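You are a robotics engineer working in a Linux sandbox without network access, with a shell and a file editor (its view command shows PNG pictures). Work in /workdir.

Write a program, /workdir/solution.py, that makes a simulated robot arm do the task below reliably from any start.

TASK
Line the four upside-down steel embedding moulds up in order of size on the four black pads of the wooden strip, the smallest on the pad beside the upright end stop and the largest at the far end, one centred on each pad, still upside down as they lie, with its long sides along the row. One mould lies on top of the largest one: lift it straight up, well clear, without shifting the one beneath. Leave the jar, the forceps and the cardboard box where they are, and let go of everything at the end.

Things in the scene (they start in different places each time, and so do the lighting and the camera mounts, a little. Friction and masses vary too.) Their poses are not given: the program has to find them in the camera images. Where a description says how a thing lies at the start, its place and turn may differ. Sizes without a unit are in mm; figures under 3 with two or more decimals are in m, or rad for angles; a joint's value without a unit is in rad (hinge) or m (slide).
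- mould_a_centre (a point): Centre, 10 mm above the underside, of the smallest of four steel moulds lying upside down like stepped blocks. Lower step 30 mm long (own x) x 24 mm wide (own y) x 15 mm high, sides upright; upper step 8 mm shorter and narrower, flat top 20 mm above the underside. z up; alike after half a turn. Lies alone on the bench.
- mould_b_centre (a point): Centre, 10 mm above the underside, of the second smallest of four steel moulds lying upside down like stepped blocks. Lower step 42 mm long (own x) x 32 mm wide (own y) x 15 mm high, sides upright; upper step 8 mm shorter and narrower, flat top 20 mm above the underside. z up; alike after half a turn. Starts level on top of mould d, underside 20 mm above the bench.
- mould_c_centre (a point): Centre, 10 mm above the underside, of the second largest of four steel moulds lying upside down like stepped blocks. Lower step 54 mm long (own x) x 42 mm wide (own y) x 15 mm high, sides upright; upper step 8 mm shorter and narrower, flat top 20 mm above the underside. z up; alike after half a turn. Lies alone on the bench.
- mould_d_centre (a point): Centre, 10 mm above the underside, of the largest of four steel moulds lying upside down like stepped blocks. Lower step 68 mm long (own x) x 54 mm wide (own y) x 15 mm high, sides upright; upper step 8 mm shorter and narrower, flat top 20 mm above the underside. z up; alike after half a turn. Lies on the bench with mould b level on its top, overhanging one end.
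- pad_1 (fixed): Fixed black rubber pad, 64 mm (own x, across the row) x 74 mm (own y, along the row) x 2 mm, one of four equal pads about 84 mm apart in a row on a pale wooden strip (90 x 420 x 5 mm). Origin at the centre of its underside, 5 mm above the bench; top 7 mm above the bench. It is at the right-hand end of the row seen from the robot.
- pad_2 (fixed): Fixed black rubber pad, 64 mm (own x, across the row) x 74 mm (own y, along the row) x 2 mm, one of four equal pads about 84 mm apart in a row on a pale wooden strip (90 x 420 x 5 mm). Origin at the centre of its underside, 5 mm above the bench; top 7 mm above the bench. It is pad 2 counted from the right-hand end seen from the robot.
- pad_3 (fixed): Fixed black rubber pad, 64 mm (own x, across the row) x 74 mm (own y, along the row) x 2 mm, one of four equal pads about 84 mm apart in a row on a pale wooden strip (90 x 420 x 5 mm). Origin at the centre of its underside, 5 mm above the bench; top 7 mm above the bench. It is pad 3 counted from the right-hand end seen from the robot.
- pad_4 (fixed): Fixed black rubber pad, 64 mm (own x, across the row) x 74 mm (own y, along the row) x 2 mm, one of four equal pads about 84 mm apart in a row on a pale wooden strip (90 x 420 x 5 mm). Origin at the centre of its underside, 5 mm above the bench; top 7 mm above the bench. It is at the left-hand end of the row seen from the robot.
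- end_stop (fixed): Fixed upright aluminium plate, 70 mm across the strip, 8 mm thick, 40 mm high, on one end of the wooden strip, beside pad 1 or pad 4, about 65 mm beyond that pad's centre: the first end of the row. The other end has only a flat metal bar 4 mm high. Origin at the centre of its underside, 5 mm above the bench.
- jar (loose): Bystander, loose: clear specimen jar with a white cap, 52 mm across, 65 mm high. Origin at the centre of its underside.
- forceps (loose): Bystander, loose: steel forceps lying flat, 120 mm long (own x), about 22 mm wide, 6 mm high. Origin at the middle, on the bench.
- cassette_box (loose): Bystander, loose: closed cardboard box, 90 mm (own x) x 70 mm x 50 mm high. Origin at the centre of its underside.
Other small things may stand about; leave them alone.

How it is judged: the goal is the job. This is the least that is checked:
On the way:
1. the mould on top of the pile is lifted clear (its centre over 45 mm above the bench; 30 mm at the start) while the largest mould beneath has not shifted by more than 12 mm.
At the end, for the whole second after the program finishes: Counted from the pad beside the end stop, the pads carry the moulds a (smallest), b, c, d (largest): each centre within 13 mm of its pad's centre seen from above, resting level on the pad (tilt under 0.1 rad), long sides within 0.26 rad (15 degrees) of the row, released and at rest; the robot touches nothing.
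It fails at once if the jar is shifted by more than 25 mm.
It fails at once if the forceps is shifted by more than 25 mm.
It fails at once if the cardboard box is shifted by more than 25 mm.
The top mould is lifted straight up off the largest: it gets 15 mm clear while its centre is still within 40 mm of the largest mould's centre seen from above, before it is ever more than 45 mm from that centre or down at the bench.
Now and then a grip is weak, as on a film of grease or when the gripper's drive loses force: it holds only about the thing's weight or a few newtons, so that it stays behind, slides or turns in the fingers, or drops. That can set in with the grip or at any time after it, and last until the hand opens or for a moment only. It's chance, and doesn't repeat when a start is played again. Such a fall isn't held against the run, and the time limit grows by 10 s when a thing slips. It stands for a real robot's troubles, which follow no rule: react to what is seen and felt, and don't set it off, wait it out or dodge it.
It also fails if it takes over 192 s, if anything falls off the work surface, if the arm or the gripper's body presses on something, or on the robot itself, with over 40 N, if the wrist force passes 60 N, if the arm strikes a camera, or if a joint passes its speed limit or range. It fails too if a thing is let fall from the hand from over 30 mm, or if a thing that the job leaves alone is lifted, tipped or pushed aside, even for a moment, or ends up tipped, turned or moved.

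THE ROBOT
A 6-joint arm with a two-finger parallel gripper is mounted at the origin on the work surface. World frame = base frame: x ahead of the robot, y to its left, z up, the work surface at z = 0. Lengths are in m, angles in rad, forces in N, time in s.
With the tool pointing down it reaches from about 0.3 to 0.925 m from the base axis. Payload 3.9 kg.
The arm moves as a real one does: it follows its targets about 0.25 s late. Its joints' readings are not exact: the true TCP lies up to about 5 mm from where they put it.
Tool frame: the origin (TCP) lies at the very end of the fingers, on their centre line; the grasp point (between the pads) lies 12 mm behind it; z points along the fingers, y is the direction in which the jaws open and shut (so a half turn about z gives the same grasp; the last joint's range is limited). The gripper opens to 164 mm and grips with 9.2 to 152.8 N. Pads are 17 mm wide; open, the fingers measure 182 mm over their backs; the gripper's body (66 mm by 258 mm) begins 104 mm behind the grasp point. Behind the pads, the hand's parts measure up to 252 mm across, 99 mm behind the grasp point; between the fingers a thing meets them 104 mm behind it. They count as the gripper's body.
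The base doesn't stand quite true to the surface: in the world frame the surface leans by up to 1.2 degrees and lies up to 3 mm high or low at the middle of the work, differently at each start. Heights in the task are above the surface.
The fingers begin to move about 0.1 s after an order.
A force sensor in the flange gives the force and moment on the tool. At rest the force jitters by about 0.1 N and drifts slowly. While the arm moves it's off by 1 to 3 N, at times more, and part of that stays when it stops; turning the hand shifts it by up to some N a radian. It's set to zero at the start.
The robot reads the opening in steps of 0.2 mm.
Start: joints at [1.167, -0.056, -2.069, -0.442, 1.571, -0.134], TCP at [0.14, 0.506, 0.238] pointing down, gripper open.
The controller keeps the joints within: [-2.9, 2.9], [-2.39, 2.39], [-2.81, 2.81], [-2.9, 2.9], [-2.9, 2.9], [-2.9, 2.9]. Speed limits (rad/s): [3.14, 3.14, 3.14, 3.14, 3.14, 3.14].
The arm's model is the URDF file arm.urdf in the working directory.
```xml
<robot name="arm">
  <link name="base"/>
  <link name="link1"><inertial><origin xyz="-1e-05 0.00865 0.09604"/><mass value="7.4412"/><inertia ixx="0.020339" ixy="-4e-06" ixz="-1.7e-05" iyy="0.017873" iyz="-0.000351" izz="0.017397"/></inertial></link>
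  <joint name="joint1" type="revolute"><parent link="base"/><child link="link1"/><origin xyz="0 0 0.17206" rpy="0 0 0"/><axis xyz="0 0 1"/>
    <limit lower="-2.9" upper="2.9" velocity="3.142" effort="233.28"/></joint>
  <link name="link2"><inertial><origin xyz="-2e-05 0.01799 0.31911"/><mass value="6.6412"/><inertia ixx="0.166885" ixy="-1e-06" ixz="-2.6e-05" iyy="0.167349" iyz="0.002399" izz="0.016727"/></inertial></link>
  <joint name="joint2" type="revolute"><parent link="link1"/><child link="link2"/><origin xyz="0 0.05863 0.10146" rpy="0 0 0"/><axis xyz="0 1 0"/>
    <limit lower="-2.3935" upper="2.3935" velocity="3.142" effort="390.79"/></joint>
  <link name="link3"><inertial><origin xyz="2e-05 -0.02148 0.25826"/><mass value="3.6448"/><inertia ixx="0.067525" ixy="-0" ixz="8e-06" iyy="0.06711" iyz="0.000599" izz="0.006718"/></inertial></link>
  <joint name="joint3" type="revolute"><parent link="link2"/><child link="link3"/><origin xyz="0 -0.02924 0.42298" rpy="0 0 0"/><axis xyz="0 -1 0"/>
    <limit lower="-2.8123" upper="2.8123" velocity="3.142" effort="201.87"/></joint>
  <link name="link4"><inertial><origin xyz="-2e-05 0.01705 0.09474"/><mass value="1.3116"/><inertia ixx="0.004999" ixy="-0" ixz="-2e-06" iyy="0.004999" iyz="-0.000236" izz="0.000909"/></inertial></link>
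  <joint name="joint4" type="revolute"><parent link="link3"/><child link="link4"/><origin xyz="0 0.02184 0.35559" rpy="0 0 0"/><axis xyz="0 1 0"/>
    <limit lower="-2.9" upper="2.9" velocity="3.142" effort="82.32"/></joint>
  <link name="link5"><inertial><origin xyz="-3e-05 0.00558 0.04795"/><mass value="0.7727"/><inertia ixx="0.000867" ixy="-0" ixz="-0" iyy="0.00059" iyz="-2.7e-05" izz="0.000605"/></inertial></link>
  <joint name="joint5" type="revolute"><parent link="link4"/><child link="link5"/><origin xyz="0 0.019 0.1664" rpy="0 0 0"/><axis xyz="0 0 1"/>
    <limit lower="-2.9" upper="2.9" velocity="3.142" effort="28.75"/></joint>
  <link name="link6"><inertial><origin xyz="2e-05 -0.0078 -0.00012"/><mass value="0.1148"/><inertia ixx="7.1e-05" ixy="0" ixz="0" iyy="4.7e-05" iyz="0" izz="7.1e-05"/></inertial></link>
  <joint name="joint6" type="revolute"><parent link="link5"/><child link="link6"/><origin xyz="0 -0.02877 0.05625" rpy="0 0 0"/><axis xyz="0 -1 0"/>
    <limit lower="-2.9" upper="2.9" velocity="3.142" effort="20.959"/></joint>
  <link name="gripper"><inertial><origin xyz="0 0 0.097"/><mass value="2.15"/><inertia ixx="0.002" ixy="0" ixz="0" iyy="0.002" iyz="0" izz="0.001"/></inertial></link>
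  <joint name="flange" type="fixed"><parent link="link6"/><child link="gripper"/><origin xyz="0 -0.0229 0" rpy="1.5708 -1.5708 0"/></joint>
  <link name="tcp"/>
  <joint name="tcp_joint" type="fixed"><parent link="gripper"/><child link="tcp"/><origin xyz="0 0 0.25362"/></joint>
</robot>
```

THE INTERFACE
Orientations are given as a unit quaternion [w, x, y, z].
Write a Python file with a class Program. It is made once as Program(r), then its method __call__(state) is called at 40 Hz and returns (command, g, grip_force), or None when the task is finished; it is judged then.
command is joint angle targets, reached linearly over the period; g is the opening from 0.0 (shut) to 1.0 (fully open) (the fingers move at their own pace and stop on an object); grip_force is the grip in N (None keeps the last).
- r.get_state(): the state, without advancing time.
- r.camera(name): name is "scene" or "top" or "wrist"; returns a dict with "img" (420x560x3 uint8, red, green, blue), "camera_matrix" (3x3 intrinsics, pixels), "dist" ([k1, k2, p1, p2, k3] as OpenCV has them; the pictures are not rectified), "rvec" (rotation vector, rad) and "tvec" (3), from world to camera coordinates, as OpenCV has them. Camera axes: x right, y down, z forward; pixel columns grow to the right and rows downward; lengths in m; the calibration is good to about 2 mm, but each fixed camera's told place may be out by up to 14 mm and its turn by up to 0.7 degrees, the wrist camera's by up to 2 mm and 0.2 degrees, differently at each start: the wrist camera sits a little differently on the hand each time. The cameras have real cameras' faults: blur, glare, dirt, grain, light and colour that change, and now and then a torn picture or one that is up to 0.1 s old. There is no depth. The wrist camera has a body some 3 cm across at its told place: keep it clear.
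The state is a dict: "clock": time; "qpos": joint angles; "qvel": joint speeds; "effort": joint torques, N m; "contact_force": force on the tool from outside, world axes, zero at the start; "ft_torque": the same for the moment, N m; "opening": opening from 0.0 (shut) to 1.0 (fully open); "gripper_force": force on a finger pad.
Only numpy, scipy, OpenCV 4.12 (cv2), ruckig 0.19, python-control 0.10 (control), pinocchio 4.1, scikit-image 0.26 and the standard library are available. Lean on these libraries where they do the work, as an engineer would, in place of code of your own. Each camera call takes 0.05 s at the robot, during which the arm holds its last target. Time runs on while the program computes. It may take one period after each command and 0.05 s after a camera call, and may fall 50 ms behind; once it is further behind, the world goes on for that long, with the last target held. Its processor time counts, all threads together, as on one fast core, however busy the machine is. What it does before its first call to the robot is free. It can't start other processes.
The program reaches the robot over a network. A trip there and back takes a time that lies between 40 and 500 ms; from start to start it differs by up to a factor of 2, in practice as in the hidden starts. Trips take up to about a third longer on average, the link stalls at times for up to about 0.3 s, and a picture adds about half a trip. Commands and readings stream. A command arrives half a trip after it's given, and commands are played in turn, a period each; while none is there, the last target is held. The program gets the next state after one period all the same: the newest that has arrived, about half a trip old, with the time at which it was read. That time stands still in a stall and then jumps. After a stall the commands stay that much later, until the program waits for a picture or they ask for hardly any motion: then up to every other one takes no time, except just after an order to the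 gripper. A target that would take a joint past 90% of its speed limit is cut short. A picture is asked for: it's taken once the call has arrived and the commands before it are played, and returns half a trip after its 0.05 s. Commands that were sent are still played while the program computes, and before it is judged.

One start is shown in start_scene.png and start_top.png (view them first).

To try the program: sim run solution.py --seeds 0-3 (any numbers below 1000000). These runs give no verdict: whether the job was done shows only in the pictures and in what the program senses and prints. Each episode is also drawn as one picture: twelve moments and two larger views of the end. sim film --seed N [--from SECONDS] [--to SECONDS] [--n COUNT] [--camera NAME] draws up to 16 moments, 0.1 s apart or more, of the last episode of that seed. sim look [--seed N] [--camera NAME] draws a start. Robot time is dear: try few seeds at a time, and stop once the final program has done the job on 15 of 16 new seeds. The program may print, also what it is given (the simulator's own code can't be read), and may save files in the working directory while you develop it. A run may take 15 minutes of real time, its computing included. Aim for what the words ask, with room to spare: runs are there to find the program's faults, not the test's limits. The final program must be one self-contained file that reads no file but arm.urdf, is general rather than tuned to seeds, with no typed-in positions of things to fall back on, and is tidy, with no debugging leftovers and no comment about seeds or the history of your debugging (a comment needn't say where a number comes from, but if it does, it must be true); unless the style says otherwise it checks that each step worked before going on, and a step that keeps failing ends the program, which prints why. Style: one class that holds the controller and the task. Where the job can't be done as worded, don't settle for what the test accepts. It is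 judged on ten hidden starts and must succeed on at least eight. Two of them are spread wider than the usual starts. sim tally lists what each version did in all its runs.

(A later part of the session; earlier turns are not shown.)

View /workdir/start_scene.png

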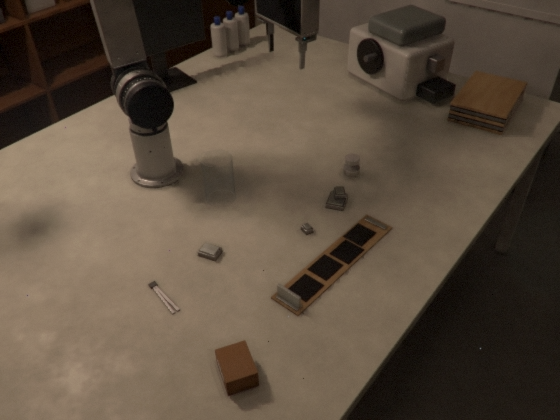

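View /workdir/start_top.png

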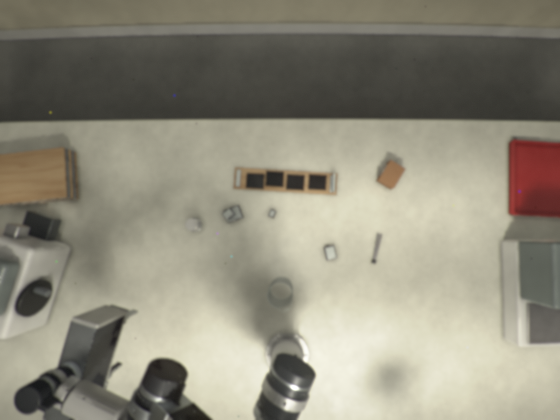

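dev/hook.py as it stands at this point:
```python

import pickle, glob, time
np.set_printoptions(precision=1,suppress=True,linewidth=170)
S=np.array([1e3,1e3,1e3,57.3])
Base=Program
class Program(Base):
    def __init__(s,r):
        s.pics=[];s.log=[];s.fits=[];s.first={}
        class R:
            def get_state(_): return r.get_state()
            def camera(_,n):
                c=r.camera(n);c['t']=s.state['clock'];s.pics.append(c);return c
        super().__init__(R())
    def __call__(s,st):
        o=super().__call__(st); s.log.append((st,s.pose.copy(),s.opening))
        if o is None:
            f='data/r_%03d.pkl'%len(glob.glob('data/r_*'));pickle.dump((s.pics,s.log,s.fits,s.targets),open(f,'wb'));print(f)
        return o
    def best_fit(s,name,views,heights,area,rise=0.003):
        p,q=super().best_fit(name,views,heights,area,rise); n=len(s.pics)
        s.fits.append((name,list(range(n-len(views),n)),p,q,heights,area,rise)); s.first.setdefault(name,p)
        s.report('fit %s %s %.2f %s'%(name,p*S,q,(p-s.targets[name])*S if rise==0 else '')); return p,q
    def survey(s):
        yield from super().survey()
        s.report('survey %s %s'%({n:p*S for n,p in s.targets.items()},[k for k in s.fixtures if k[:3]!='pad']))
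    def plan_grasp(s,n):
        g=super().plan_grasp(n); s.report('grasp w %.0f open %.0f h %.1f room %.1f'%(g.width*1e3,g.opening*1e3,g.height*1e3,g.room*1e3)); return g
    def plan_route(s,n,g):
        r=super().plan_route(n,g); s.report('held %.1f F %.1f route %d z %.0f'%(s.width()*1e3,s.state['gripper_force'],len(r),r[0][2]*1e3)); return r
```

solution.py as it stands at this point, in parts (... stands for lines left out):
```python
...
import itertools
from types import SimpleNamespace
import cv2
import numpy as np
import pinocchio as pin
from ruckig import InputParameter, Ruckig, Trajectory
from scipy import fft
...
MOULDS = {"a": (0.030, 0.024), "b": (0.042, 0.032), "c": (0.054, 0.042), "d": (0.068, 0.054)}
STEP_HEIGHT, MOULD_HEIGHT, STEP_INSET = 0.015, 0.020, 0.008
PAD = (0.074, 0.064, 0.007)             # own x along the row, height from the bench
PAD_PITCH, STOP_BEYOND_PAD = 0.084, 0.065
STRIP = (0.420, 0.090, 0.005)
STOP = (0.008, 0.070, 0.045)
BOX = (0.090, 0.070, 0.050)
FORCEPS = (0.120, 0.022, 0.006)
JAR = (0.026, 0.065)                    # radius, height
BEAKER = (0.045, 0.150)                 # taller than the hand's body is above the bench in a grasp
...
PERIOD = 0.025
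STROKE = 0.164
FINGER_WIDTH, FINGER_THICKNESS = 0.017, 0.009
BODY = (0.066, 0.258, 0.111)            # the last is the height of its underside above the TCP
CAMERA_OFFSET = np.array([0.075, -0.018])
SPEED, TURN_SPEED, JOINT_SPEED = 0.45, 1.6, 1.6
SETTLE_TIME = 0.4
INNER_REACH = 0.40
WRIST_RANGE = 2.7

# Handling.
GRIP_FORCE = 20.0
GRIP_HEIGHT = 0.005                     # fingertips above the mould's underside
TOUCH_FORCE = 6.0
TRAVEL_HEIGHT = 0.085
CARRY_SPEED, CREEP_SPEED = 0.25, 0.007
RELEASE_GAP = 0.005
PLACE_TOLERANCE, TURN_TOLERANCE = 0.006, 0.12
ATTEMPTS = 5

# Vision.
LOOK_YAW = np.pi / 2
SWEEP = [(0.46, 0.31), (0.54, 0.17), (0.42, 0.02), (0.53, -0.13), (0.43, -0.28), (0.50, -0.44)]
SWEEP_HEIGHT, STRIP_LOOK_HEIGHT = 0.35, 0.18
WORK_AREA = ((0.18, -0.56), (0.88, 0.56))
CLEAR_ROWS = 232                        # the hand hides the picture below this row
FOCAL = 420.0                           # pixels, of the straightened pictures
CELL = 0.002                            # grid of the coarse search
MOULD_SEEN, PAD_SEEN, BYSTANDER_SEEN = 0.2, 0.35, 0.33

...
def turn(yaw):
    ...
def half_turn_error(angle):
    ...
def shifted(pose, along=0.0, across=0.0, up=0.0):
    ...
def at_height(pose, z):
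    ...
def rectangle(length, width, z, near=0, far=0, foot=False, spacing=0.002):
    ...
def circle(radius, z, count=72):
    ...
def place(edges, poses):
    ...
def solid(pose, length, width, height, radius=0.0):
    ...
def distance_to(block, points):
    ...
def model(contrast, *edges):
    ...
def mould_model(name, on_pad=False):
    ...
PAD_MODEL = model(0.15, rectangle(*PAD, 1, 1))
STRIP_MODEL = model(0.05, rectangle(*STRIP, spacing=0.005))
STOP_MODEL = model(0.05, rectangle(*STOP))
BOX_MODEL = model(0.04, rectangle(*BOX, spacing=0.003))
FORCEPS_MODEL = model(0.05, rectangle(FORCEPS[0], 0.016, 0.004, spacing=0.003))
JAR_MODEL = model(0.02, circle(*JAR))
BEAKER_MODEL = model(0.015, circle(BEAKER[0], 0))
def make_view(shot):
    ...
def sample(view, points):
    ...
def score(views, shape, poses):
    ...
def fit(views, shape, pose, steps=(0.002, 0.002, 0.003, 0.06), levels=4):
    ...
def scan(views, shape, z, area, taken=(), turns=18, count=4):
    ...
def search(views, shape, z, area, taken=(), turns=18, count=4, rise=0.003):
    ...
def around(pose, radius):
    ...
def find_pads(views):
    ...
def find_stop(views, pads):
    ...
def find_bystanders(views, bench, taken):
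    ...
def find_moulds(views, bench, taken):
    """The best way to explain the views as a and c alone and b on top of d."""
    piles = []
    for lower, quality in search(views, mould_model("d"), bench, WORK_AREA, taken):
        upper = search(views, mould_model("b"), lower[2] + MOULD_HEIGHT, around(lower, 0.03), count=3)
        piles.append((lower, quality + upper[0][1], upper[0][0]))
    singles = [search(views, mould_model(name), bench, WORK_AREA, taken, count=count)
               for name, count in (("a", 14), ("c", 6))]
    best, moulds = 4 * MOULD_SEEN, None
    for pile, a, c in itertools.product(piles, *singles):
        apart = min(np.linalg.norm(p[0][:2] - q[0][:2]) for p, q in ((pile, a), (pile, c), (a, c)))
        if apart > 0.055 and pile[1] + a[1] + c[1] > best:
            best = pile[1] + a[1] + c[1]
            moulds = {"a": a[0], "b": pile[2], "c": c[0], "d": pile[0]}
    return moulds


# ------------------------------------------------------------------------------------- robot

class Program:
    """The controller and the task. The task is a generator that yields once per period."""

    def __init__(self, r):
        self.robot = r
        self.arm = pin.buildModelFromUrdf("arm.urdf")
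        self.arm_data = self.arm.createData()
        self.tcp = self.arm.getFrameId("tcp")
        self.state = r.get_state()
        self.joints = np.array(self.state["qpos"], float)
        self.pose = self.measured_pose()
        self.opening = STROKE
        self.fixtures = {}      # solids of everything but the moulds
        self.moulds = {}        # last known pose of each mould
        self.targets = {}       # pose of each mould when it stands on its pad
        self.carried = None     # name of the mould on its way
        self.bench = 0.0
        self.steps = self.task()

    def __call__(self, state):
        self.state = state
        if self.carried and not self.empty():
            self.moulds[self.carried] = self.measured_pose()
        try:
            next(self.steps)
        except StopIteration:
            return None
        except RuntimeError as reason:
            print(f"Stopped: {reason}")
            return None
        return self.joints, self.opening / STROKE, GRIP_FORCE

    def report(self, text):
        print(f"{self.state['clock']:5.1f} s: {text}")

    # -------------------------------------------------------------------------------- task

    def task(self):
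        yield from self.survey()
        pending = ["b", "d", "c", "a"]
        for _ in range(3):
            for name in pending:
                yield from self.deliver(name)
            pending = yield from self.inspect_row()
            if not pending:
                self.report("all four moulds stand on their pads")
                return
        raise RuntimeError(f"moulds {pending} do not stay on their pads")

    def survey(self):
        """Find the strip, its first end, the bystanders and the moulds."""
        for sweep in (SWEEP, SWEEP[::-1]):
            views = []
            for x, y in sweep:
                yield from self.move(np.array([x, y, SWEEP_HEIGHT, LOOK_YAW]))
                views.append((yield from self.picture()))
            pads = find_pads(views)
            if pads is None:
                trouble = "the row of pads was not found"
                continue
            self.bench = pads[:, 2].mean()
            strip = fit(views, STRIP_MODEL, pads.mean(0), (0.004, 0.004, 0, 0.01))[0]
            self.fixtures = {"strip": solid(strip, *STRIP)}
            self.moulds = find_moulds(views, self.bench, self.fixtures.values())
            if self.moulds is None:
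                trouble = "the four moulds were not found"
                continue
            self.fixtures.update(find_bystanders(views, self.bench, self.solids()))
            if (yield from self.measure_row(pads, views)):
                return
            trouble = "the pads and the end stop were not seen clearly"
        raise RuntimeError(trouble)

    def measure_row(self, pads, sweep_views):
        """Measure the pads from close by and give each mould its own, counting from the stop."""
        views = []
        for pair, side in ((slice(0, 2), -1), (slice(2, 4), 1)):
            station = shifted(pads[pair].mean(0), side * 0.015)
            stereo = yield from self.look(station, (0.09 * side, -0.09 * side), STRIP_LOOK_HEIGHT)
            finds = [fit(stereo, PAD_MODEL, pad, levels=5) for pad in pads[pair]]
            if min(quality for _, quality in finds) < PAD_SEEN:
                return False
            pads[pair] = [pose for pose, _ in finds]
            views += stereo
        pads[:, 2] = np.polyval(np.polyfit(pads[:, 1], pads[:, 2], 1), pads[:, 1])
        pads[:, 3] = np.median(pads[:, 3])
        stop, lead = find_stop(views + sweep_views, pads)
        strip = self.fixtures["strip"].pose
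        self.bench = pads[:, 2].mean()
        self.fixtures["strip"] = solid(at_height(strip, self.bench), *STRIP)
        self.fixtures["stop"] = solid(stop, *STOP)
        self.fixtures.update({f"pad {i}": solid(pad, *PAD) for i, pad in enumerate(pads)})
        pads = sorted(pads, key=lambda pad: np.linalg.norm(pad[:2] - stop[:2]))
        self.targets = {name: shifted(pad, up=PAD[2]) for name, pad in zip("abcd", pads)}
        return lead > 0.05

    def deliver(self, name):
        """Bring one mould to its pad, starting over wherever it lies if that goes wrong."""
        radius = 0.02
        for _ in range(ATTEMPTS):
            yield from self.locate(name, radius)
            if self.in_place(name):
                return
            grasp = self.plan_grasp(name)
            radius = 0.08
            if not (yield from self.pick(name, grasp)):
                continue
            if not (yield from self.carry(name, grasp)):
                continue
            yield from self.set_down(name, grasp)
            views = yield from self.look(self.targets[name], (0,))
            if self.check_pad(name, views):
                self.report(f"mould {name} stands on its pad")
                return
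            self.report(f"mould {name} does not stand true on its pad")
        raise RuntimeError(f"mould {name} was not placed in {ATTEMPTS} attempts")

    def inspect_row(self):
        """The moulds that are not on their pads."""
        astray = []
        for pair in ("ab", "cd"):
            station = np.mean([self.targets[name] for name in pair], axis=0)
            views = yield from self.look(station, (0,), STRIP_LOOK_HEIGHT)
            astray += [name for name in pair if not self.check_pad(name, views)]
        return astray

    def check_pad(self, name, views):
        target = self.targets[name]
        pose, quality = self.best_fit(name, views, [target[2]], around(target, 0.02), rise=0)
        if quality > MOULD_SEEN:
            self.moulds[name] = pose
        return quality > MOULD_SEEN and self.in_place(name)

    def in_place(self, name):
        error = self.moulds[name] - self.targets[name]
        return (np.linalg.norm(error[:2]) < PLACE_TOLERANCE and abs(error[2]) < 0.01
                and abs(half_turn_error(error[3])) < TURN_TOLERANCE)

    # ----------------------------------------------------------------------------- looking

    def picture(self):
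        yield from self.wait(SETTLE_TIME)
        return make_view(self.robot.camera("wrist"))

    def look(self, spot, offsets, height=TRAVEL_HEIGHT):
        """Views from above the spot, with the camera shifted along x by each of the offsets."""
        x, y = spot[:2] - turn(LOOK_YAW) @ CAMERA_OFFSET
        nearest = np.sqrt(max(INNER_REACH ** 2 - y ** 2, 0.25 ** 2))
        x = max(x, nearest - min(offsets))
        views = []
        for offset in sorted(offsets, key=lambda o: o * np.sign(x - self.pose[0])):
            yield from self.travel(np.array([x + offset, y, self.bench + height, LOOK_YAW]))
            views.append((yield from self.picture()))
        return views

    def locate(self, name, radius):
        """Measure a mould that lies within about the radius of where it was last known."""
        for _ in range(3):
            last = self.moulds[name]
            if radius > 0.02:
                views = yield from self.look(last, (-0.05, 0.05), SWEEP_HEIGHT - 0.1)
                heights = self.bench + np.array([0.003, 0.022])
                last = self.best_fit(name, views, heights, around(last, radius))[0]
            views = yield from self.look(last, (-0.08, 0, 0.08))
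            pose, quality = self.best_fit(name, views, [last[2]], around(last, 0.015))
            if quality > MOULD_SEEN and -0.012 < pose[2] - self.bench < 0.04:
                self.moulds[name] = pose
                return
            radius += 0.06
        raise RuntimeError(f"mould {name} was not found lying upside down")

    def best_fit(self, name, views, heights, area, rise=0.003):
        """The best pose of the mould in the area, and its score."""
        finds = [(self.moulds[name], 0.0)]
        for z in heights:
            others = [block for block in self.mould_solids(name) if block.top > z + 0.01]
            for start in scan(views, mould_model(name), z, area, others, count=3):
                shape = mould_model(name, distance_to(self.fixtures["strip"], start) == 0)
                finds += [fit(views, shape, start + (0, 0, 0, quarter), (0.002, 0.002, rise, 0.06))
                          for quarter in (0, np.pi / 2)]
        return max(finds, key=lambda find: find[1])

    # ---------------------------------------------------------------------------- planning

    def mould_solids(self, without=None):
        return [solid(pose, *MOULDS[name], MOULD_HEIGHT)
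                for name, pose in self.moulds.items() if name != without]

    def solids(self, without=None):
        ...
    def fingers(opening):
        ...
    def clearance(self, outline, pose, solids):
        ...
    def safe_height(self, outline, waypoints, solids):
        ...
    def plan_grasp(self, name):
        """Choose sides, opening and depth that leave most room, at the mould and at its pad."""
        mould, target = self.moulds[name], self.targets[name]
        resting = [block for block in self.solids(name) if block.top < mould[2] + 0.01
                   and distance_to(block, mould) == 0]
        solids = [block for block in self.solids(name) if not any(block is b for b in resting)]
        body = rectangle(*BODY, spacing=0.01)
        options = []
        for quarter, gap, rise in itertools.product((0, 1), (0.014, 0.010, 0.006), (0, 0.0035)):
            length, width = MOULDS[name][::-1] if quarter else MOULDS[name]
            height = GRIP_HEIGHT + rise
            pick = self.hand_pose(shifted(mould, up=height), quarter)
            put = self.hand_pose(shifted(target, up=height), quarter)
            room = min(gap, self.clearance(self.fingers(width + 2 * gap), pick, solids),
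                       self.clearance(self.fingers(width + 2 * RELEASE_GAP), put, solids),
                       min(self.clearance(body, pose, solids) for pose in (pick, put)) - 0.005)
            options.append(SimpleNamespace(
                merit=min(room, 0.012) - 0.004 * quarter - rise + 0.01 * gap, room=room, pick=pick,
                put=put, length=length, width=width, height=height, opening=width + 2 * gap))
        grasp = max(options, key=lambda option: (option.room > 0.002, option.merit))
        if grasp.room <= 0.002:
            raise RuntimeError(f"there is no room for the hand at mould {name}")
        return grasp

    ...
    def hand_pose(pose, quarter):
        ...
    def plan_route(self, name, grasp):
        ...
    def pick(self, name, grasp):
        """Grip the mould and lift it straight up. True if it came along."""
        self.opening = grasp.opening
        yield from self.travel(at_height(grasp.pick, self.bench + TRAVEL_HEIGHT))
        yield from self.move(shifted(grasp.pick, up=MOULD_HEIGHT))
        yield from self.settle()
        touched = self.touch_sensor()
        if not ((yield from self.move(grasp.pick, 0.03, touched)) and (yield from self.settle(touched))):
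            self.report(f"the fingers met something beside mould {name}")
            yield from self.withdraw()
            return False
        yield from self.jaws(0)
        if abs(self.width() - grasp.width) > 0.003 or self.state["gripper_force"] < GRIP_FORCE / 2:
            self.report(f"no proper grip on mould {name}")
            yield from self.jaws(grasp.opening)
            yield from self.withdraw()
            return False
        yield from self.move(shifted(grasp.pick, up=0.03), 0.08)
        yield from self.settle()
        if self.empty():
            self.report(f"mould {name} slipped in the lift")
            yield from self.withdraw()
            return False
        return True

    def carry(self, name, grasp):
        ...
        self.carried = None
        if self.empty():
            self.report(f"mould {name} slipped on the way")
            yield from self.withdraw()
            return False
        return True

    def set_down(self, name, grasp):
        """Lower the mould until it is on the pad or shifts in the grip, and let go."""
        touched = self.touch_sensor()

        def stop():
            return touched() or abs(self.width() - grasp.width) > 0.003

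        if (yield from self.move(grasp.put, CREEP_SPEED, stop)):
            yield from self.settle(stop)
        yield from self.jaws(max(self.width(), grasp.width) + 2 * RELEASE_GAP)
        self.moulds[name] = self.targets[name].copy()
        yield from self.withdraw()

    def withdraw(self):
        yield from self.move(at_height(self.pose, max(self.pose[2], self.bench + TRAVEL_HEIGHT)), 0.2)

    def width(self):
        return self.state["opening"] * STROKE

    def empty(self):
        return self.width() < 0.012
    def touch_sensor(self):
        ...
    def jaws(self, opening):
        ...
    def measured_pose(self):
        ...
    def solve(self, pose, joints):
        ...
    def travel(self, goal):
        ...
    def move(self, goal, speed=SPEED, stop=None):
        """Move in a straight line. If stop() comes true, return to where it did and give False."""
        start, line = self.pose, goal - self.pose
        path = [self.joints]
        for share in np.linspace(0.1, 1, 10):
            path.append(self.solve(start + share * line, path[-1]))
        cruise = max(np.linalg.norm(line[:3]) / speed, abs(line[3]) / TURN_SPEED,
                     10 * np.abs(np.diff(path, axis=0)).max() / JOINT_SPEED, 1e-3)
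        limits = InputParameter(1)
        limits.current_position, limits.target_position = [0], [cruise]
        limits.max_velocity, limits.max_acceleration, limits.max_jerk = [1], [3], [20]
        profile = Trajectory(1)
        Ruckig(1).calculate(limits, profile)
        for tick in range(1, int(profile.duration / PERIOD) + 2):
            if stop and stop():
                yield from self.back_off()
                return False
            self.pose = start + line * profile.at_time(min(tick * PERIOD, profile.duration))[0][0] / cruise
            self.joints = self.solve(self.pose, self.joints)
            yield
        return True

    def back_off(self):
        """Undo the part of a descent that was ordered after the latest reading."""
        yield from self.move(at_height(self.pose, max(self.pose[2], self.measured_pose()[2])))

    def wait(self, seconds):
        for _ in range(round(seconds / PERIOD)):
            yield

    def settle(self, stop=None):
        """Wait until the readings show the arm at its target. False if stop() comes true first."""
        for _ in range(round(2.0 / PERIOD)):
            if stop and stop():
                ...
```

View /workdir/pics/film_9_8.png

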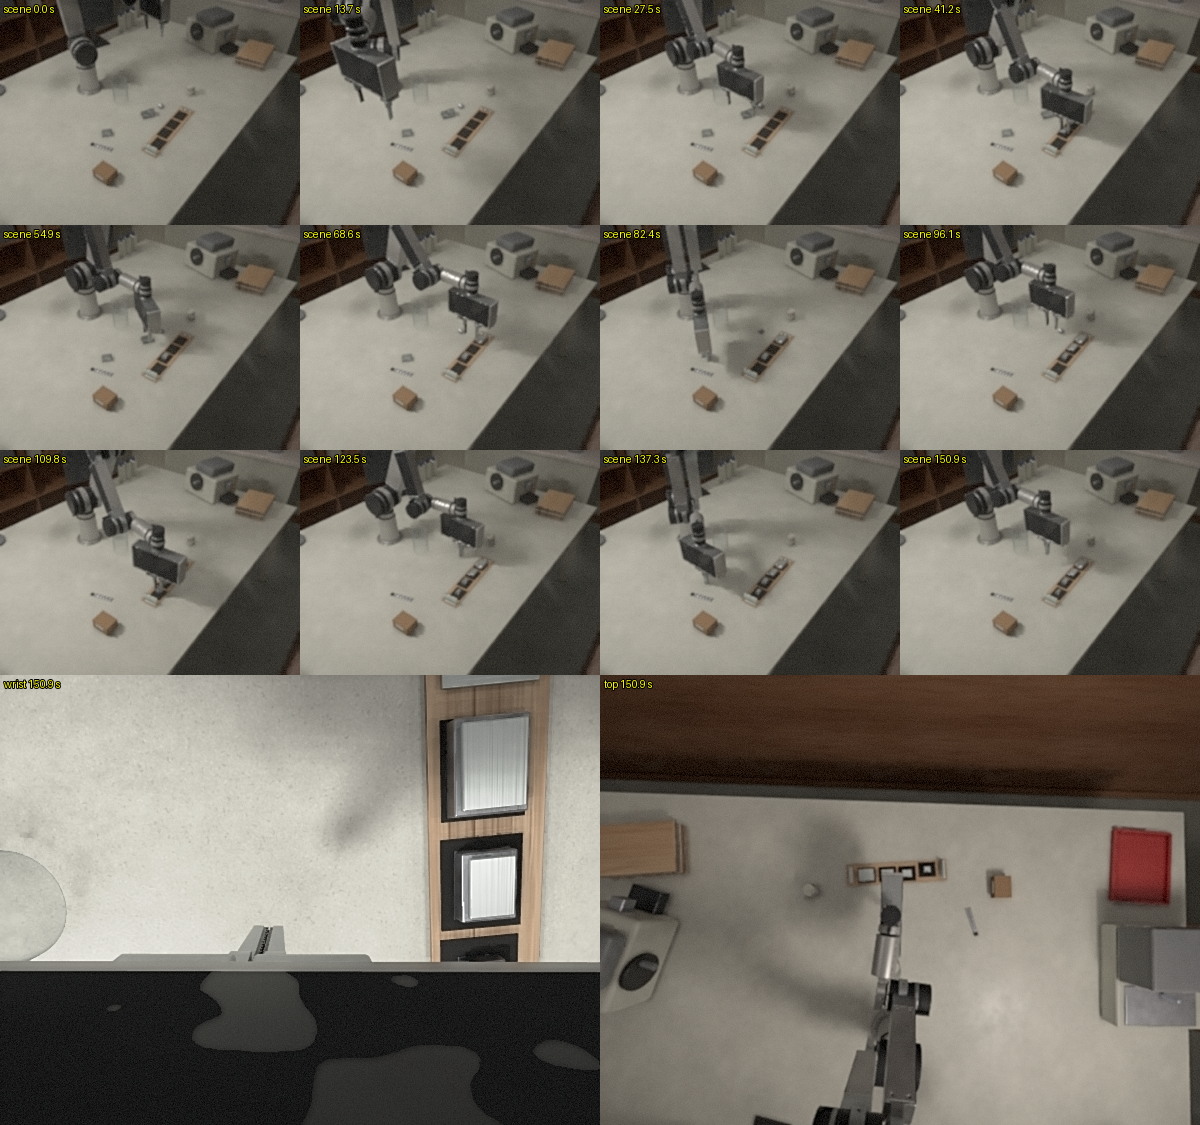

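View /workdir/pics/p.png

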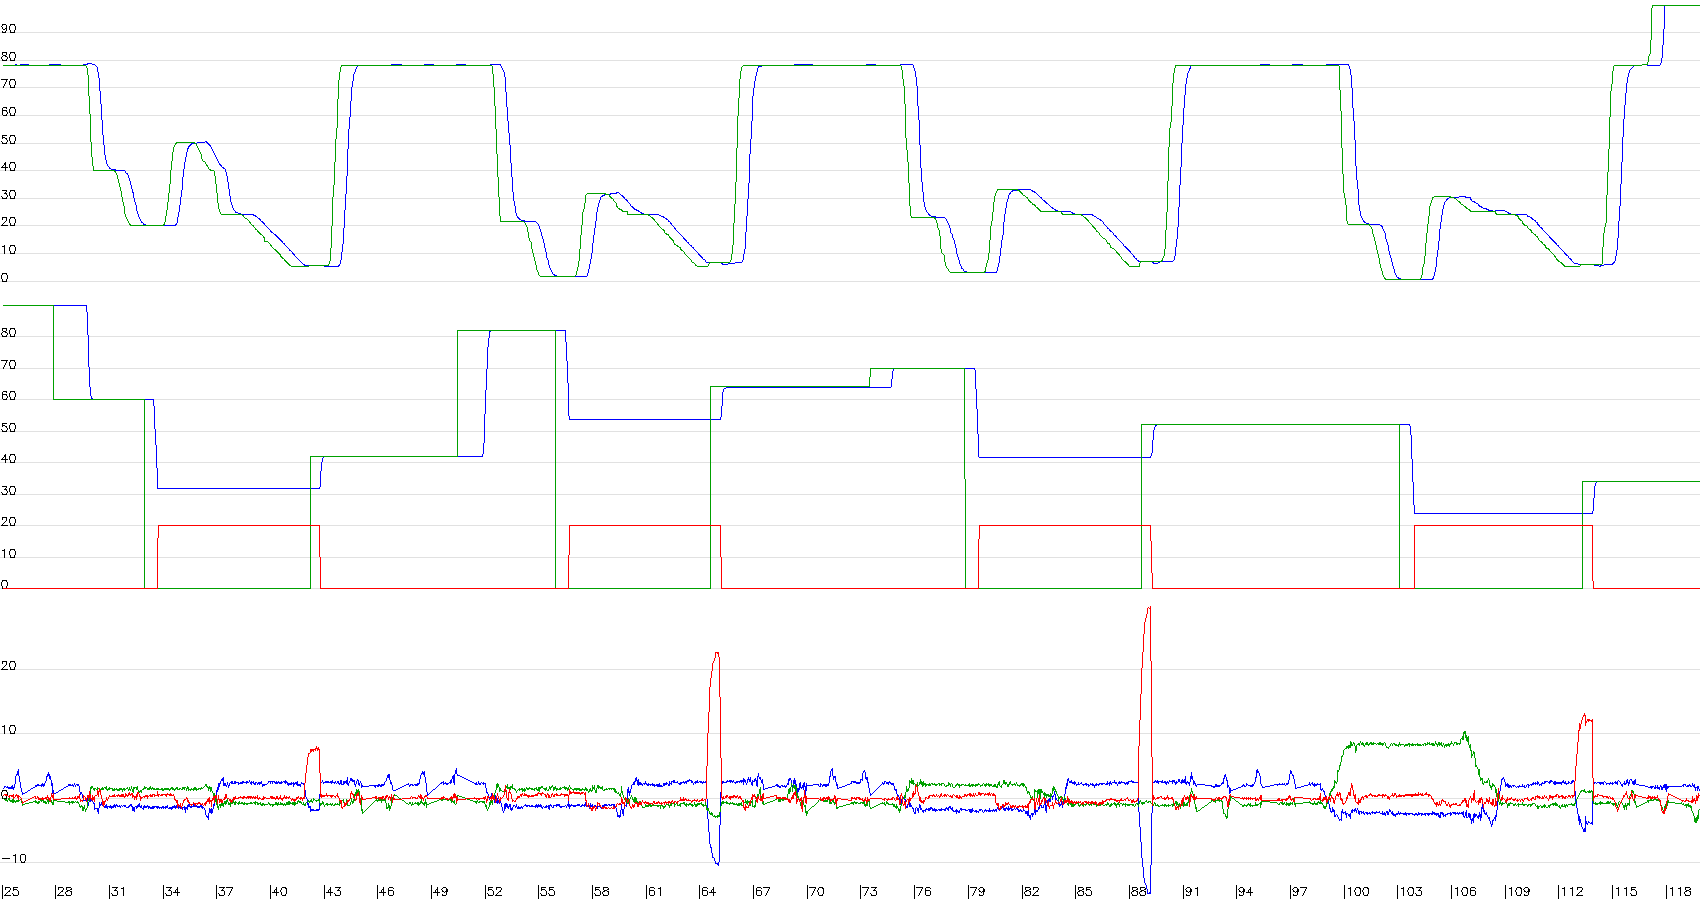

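```bash
cd /workdir; python - <<'E'
s=open('solution.py').read()
def rep(a,b):
    global s
    assert s.count(a)==1,a
    s=s.replace(a,b)
def span(a,b,new):
    global s
    i=s.index(a);j=s.index(b,i);s=s[:i]+new+s[j:]
rep("GRIP_FORCE = 20.0\nGRIP_HEIGHT = 0.005 ","GRIP_FORCE = 14.0                       # light, so that a mould slides before the wrist is loaded\nGRIP_HEIGHT = 0.007 ")
rep("0.25, 0.007\n","0.25, 0.0035\nSET_DOWN_PLAY = 0.001                   # the descent ends this far above the pad\n")
rep("(0, 0.0035))","(0, 0.002))")
rep("put = self.hand_pose(shifted(target, up=height), quarter)","put = self.hand_pose(shifted(target, up=height + SET_DOWN_PLAY), quarter)")
span("        radius = 0.02\n","            yield from self.set_down","""        dropped = False
        for _ in range(ATTEMPTS):
            yield from self.locate(name, dropped)
            if self.in_place(name):
                return
            grasp = self.plan_grasp(name)
            dropped = False
            if not (yield from self.pick(name, grasp)):
                continue
            dropped = not (yield from self.carry(name, grasp))
            if dropped:
                continue
""")
span("    def locate(","    # ---------------------------------------------------------------------------- planning",'''    def locate(self, name, dropped):
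        """Measure a mould from close by, after a wider look if it was dropped or is missing."""
        heights = self.bench + np.array([-0.004, 0.004, 0.012, 0.020])
        spot, radius = self.moulds[name], 0.09 * dropped
        for _ in range(4):
            if radius:
                views = yield from self.look(spot, (-0.05, 0.05), WIDE_LOOK_HEIGHT)
                spot = self.best_fit(name, views, heights[1::2], around(self.moulds[name], radius))[0]
            views = yield from self.look(spot, (-0.08, 0, 0.08))
            pose, quality = self.best_fit(name, views, heights, around(spot, 0.03))
            if quality < MOULD_SEEN or not -0.012 < pose[2] - self.bench < 0.035:
                spot, radius = self.moulds[name], radius + 0.08
            elif np.linalg.norm(pose[:2] - spot[:2]) > 0.02:
                spot, radius = pose, 0
            else:
                self.moulds[name] = pose
                return
        raise RuntimeError(f"mould {name} was not found lying upside down")

    def best_fit(self, name, views, heights, area, rise=0.003):
        """The best pose of the mould in the area, and its score."""
        def refine(pose, scale, levels):
            shape = mould_model(name, distance_to(self.fixtures["strip"], pose) == 0)
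            return fit(views, shape, pose, scale * np.array([0.002, 0.002, rise, 0.06]), levels)

        finds = []
        for z in heights:
            others = [block for block in self.mould_solids(name) if block.top > z + 0.01]
            for start in scan(views, mould_model(name), z, area, others, count=2):
                finds += [refine(start + (0, 0, 0, quarter), 1, 2) for quarter in (0, np.pi / 2)]
        finds = [refine(pose, 0.5, 3) for pose, _ in sorted(finds, key=lambda find: -find[1])[:3]]
        return max(finds, key=lambda find: find[1], default=(self.moulds[name], 0.0))

''')
rep("SWEEP_HEIGHT, STRIP_LOOK_HEIGHT = 0.35, 0.18","SWEEP_HEIGHT, WIDE_LOOK_HEIGHT, STRIP_LOOK_HEIGHT = 0.35, 0.27, 0.18")
rep("""        yield from self.move(shifted(grasp.pick, up=MOULD_HEIGHT))
        yield from self.settle()
""","""        yield from self.move(shifted(grasp.pick, up=MOULD_HEIGHT), CARRY_SPEED)
""")
span("    def set_down(","        yield from self.jaws(max(",'''    def set_down(self, name, grasp):
        """Lower the mould until it is on the pad or shifts in the grip, and let go.

        A mould that slips out while the fingertips are above its lower step ends up under them,
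        so that stretch is taken slowly enough to stop in time.
        """
        touched = self.touch_sensor()

        def stop():
            return touched() or abs(self.width() - grasp.width) > 0.002

        step = at_height(grasp.put, self.targets[name][2] + STEP_HEIGHT)
        if (yield from self.move(step, CREEP_SPEED, stop)):
            if (yield from self.move(grasp.put, 4 * CREEP_SPEED, stop)):
                yield from self.settle(stop)
''')
span("    def back_off(","    def wait(",'''    def back_off(self):
        """Undo at once the part of a descent that was ordered after the latest reading."""
        self.pose = at_height(self.pose, max(self.pose[2], self.measured_pose()[2] + 0.002))
        self.joints = self.solve(self.pose, self.joints)
        yield

''')
rep("If stop() comes true, return to where it did and give False.","If stop() comes true, back off and give False.")
open('solution.py','w').write(s)
h=open('dev/hook.py').read()
h=h.replace("f='data/r_%03d.pkl'%len(glob.glob('data/r_*'))","f='data/r_%06d.pkl'%int(abs(s.pics[0]['img'].astype(int).sum())%1000000)")
open('dev/hook.py','w').write(h)
E
cat solution.py dev/hook.py > dev/run.py; time sim run dev/run.py --seeds 1,4,6,11 || time sim run dev/run.py --seeds 1-4
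```

```text
seed 1: ran (159.71 s, 6.19 s of it while the program computed)
  peaks (forces smoothed over 0.04 s; joint_speed as a share of its limit): {'wrist_N': 34.34, 'joint_speed': 0.5}
  printed:
     24.2 s: survey {'a': array([522.9, -28.5,   1.7,  98.1]), 'b': array([515. ,  52.5,   1.8,  98.1]), 'c': array([499.9, 139.6,   2. ,  98.1]), 'd': array([485.1, 219.7,   2.1,  98.1])} ['strip', 'box', 'forceps', 'jar', 'beaker', 'stop']
     30.5 s: fit b [ 584.5 -254.2   12.3    3.4] 0.35 
     30.5 s: grasp w 32 open 60 h 7.0 room 14.0
     38.5 s: held 31.9 F 14.0 route 3 z 42
     50.0 s: fit b [512.5  54.7   1.8  97.9] 0.64 [-2.5  2.2  0.  -0.2]
     50.0 s: mould b stands on its pad
     56.0 s: fit d [ 566.5 -252.5   -4.5    3.4] 0.36 
     56.0 s: grasp w 54 open 82 h 7.0 room 14.0
     64.1 s: held 53.9 F 14.0 route 3 z 49
     77.1 s: fit d [482.9 222.    2.1  98.3] 0.51 [-2.2  2.3  0.   0.2]
     77.1 s: mould d stands on its pad
     82.5 s: fit c [370.8 281.7  -0.5 169.6] 0.28 
     82.5 s: grasp w 42 open 70 h 7.0 room 14.0
     88.9 s: no proper grip on mould c
     96.4 s: fit c [370.8 281.   -0.4 169.2] 0.28 
     96.4 s: grasp w 42 open 70 h 7.0 room 14.0
    102.9 s: no proper grip on mould c
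    110.5 s: fit c [370.5 280.2  -0.2 168.7] 0.28 
    110.5 s: grasp w 42 open 70 h 7.0 room 14.0
    118.3 s: held 41.9 F 14.0 route 2 z 49
    129.1 s: fit c [498.1 136.6   2.   98.3] 0.63 [-1.7 -3.   0.   0.2]
    129.1 s: mould c stands on its pad
    134.7 s: fit a [427.5  17.7  -0.5  84.7] 0.29 
    134.7 s: grasp w 30 open 58 h 7.0 room 14.0
    142.9 s: held 29.9 F 14.0 route 2 z 30
    153.3 s: fit a [523.4 -28.3   1.7  97.9] 0.63 [ 0.5  0.2  0.  -0.2]
    153.3 s: mould a stands on its pad
    155.1 s: fit a [523.1 -28.8   1.7  97.9] 0.63 [ 0.2 -0.3  0.  -0.2]
    155.1 s: fit b [512.   55.    1.8  97.9] 0.66 [-3.   2.5  0.  -0.2]
    157.2 s: fit c [498.4 136.4   2.   98.7] 0.62 [-1.5 -3.3  0.   0.6]
    157.2 s: fit d [482.9 218.2   2.1  98.3] 0.51 [-2.2 -1.5  0.   0.2]
    157.2 s: all four moulds stand on their pads
    data/r_502397.pkl
seed 4: ran (125.12 s, 4.03 s of it while the program computed)
  peaks (forces smoothed over 0.04 s; joint_speed as a share of its limit): {'wrist_N': 16.04, 'joint_speed': 0.5}
  printed:
     22.8 s: survey {'a': array([676.9, 163.2,  -0. ,  83.4]), 'b': array([658.4,  79.1,   0.4,  83.4]), 'c': array([654.5,  -5.4,   0.9,  83.4]), 'd': array([640.4, -90.3,   1.4,  83.4])} ['strip', 'box', 'forceps', 'jar', 'beaker', 'stop']
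     29.0 s: fit b [ 550.5 -240.8   15.5   24.4] 0.34 
     29.0 s: grasp w 32 open 60 h 7.0 room 14.0
     36.8 s: held 31.9 F 13.9 route 2 z 47
     47.9 s: fit b [657.4  81.4   0.4  82.6] 0.67 [-1.   2.2  0.  -0.9]
     47.9 s: mould b stands on its pad
     53.8 s: fit d [ 563.  -230.5   -2.1   43.9] 0.36 
     53.8 s: grasp w 54 open 82 h 7.0 room 14.0
     61.8 s: held 53.9 F 14.0 route 2 z 29
     71.7 s: fit d [639.9 -88.5   1.4  83.4] 0.61 [-0.5  1.8  0.   0. ]
     71.7 s: mould d stands on its pad
     77.3 s: fit c [526.   21.   -2.5  88.7] 0.36 
     77.3 s: grasp w 42 open 70 h 7.0 room 14.0
     84.8 s: held 41.9 F 14.0 route 2 z 29
     94.7 s: fit c [653.3  -5.6   0.9  83.4] 0.66 [-1.2 -0.3  0.   0. ]
     94.7 s: mould c stands on its pad
    100.2 s: fit a [443.   70.7  -2.1 100. ] 0.29 
    100.2 s: grasp w 24 open 52 h 7.0 room 12.7
    107.3 s: held 23.8 F 14.0 route 2 z 55
    118.7 s: fit a [675.4 163.5  -0.   83.9] 0.66 [-1.5  0.3  0.   0.4]
    118.7 s: mould a stands on its pad
    120.5 s: fit a [674.9 163.7  -0.   83.4] 0.67 [-2.   0.5  0.   0. ]
    120.5 s: fit b [657.1  80.6   0.4  82.6] 0.69 [-1.2  1.5  0.  -0.9]
    122.5 s: fit c [652.8  -5.4   0.9  83.4] 0.68 [-1.8  0.   0.   0. ]
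    122.5 s: fit d [639.6 -90.8   1.4  83.4] 0.62 [-0.8 -0.5  0.   0. ]
    122.5 s: all four moulds stand on their pads
    data/r_507957.pkl
seed 6: ran (125.83 s, 6.17 s of it while the program computed)
  peaks (forces smoothed over 0.04 s; joint_speed as a share of its limit): {'wrist_N': 36.66, 'joint_speed': 0.5}
  printed:
     22.2 s: survey {'a': array([683.4, -67.1,   2.3,  88.3]), 'b': array([680.9,  13.5,   2.6,  88.3]), 'c': array([673.8, 103.1,   2.9,  88.3]), 'd': array([676.5, 181.2,   3.2,  88.3])} ['strip', 'box', 'forceps', 'jar', 'beaker', 'stop']
     27.1 s: fit b [583.   69.   19.1  28.7] 0.29 
     27.1 s: grasp w 32 open 60 h 7.0 room 14.0
     32.5 s: no proper grip on mould b
     39.1 s: fit b [582.2  70.   18.4  28.3] 0.28 
     39.1 s: grasp w 32 open 60 h 7.0 room 14.0
     45.7 s: held 31.7 F 14.0 route 2 z 47
     55.6 s: fit b [680.4  15.3   2.6  88.3] 0.63 [-0.5  1.7  0.   0. ]
     55.6 s: mould b stands on its pad
     60.1 s: fit d [569.5  64.2  -0.6   1.7] 0.34 
     60.1 s: grasp w 54 open 82 h 7.0 room 14.0
     67.5 s: held 53.7 F 14.0 route 2 z 31
     77.2 s: fit d [676.2 183.    3.2  88.3] 0.53 [-0.2  1.8  0.   0. ]
     77.2 s: mould d stands on its pad
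     82.0 s: fit c [457.5 103.5   2.6  60.9] 0.27 
     82.0 s: grasp w 42 open 70 h 7.0 room 14.0
     89.2 s: held 41.7 F 14.0 route 2 z 50
     99.5 s: fit c [673.5 103.9   2.9  88.3] 0.60 [-0.2  0.8  0.   0. ]
     99.5 s: mould c stands on its pad
    104.5 s: fit a [ 532.5 -115.3    1.4  141.7] 0.30 
    104.5 s: grasp w 24 open 52 h 7.0 room 14.0
    111.1 s: held 23.7 F 14.0 route 2 z 30
    120.3 s: fit a [683.1 -68.4   2.3  89.1] 0.60 [-0.2 -1.3  0.   0.9]
    120.3 s: mould a stands on its pad
    122.0 s: fit a [682.9 -68.9   2.3  88.7] 0.55 [-0.5 -1.8  0.   0.4]
    122.0 s: fit b [679.9  15.8   2.6  88.3] 0.64 [-1.   2.2  0.   0. ]
    123.8 s: fit c [673.2 103.4   2.9  88.3] 0.57 [-0.5  0.3  0.   0. ]
    123.8 s: fit d [675.7 179.2   3.2  87.9] 0.55 [-0.8 -2.   0.  -0.4]
    123.8 s: all four moulds stand on their pads
    data/r_842487.pkl
seed 11: ran (120.94 s, 4.69 s of it while the program computed)
  peaks (forces smoothed over 0.04 s; joint_speed as a share of its limit): {'wrist_N': 33.57, 'joint_speed': 0.39}
  printed:
     22.1 s: survey {'a': array([655.2,  40.6,  -1.9,  82.4]), 'b': array([643.5, -45. ,  -1.3,  82.4]), 'c': array([ 636.9, -124.6,   -0.8,   82.4]), 'd': array([ 613.2, -204.3,   -0.2,   82.4])} ['strip', 'box', 'forceps', 'beaker', 'stop']
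     27.0 s: fit b [528.   12.2  12.7  98.7] 0.27 
     27.0 s: grasp w 32 open 60 h 7.0 room 14.0
     33.6 s: held 31.9 F 14.0 route 2 z 84
     44.2 s: fit b [644.  -46.   -1.3  82.6] 0.59 [ 0.5 -1.   0.   0.2]
     44.2 s: mould b stands on its pad
     49.3 s: fit d [526.8  -3.5  -7.6  83.9] 0.26 
     49.3 s: grasp w 54 open 82 h 7.0 room 14.0
     56.3 s: held 53.9 F 14.0 route 2 z 84
     67.6 s: fit d [ 613.5 -203.    -0.2   82.6] 0.51 [0.2 1.3 0.  0.2]
     67.6 s: mould d stands on its pad
     73.4 s: fit c [552.  274.2  -9.9 143.9] 0.31 
     73.4 s: grasp w 42 open 70 h 7.0 room 14.0
     80.5 s: held 41.9 F 14.0 route 2 z 84
     92.0 s: fit c [ 637.6 -124.9   -0.8   82.6] 0.59 [ 0.8 -0.3  0.   0.2]
     92.0 s: mould c stands on its pad
     97.1 s: fit a [ 408.  -253.    -3.7   80.9] 0.29 
     97.1 s: grasp w 24 open 52 h 7.0 room 14.0
    103.8 s: held 23.8 F 14.0 route 2 z 84
    115.2 s: fit a [656.5  40.9  -1.9  82.2] 0.59 [ 1.2  0.3  0.  -0.2]
    115.2 s: mould a stands on its pad
    117.0 s: fit a [656.5  41.4  -1.9  82.2] 0.64 [ 1.2  0.8  0.  -0.2]
    117.0 s: fit b [643.7 -47.   -1.3  82.6] 0.57 [ 0.2 -2.   0.   0.2]
    118.8 s: fit c [ 637.9 -124.4   -0.8   82.6] 0.65 [1.  0.3 0.  0.2]
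    118.8 s: fit d [ 613.2 -204.8   -0.2   82.2] 0.52 [ 0.  -0.5  0.  -0.2]
    118.8 s: all four moulds stand on their pads
    data/r_201108.pkl
seed 1 drawn, picture: /workdir/pics/film_13_1.png
seed 4 drawn, picture: /workdir/pics/film_13_4.png
seed 6 drawn, picture: /workdir/pics/film_13_6.png
seed 11 drawn, picture: /workdir/pics/film_13_11.png
4 run

real	3m31.051s
user	0m0.053s
sys	0m0.008s
```

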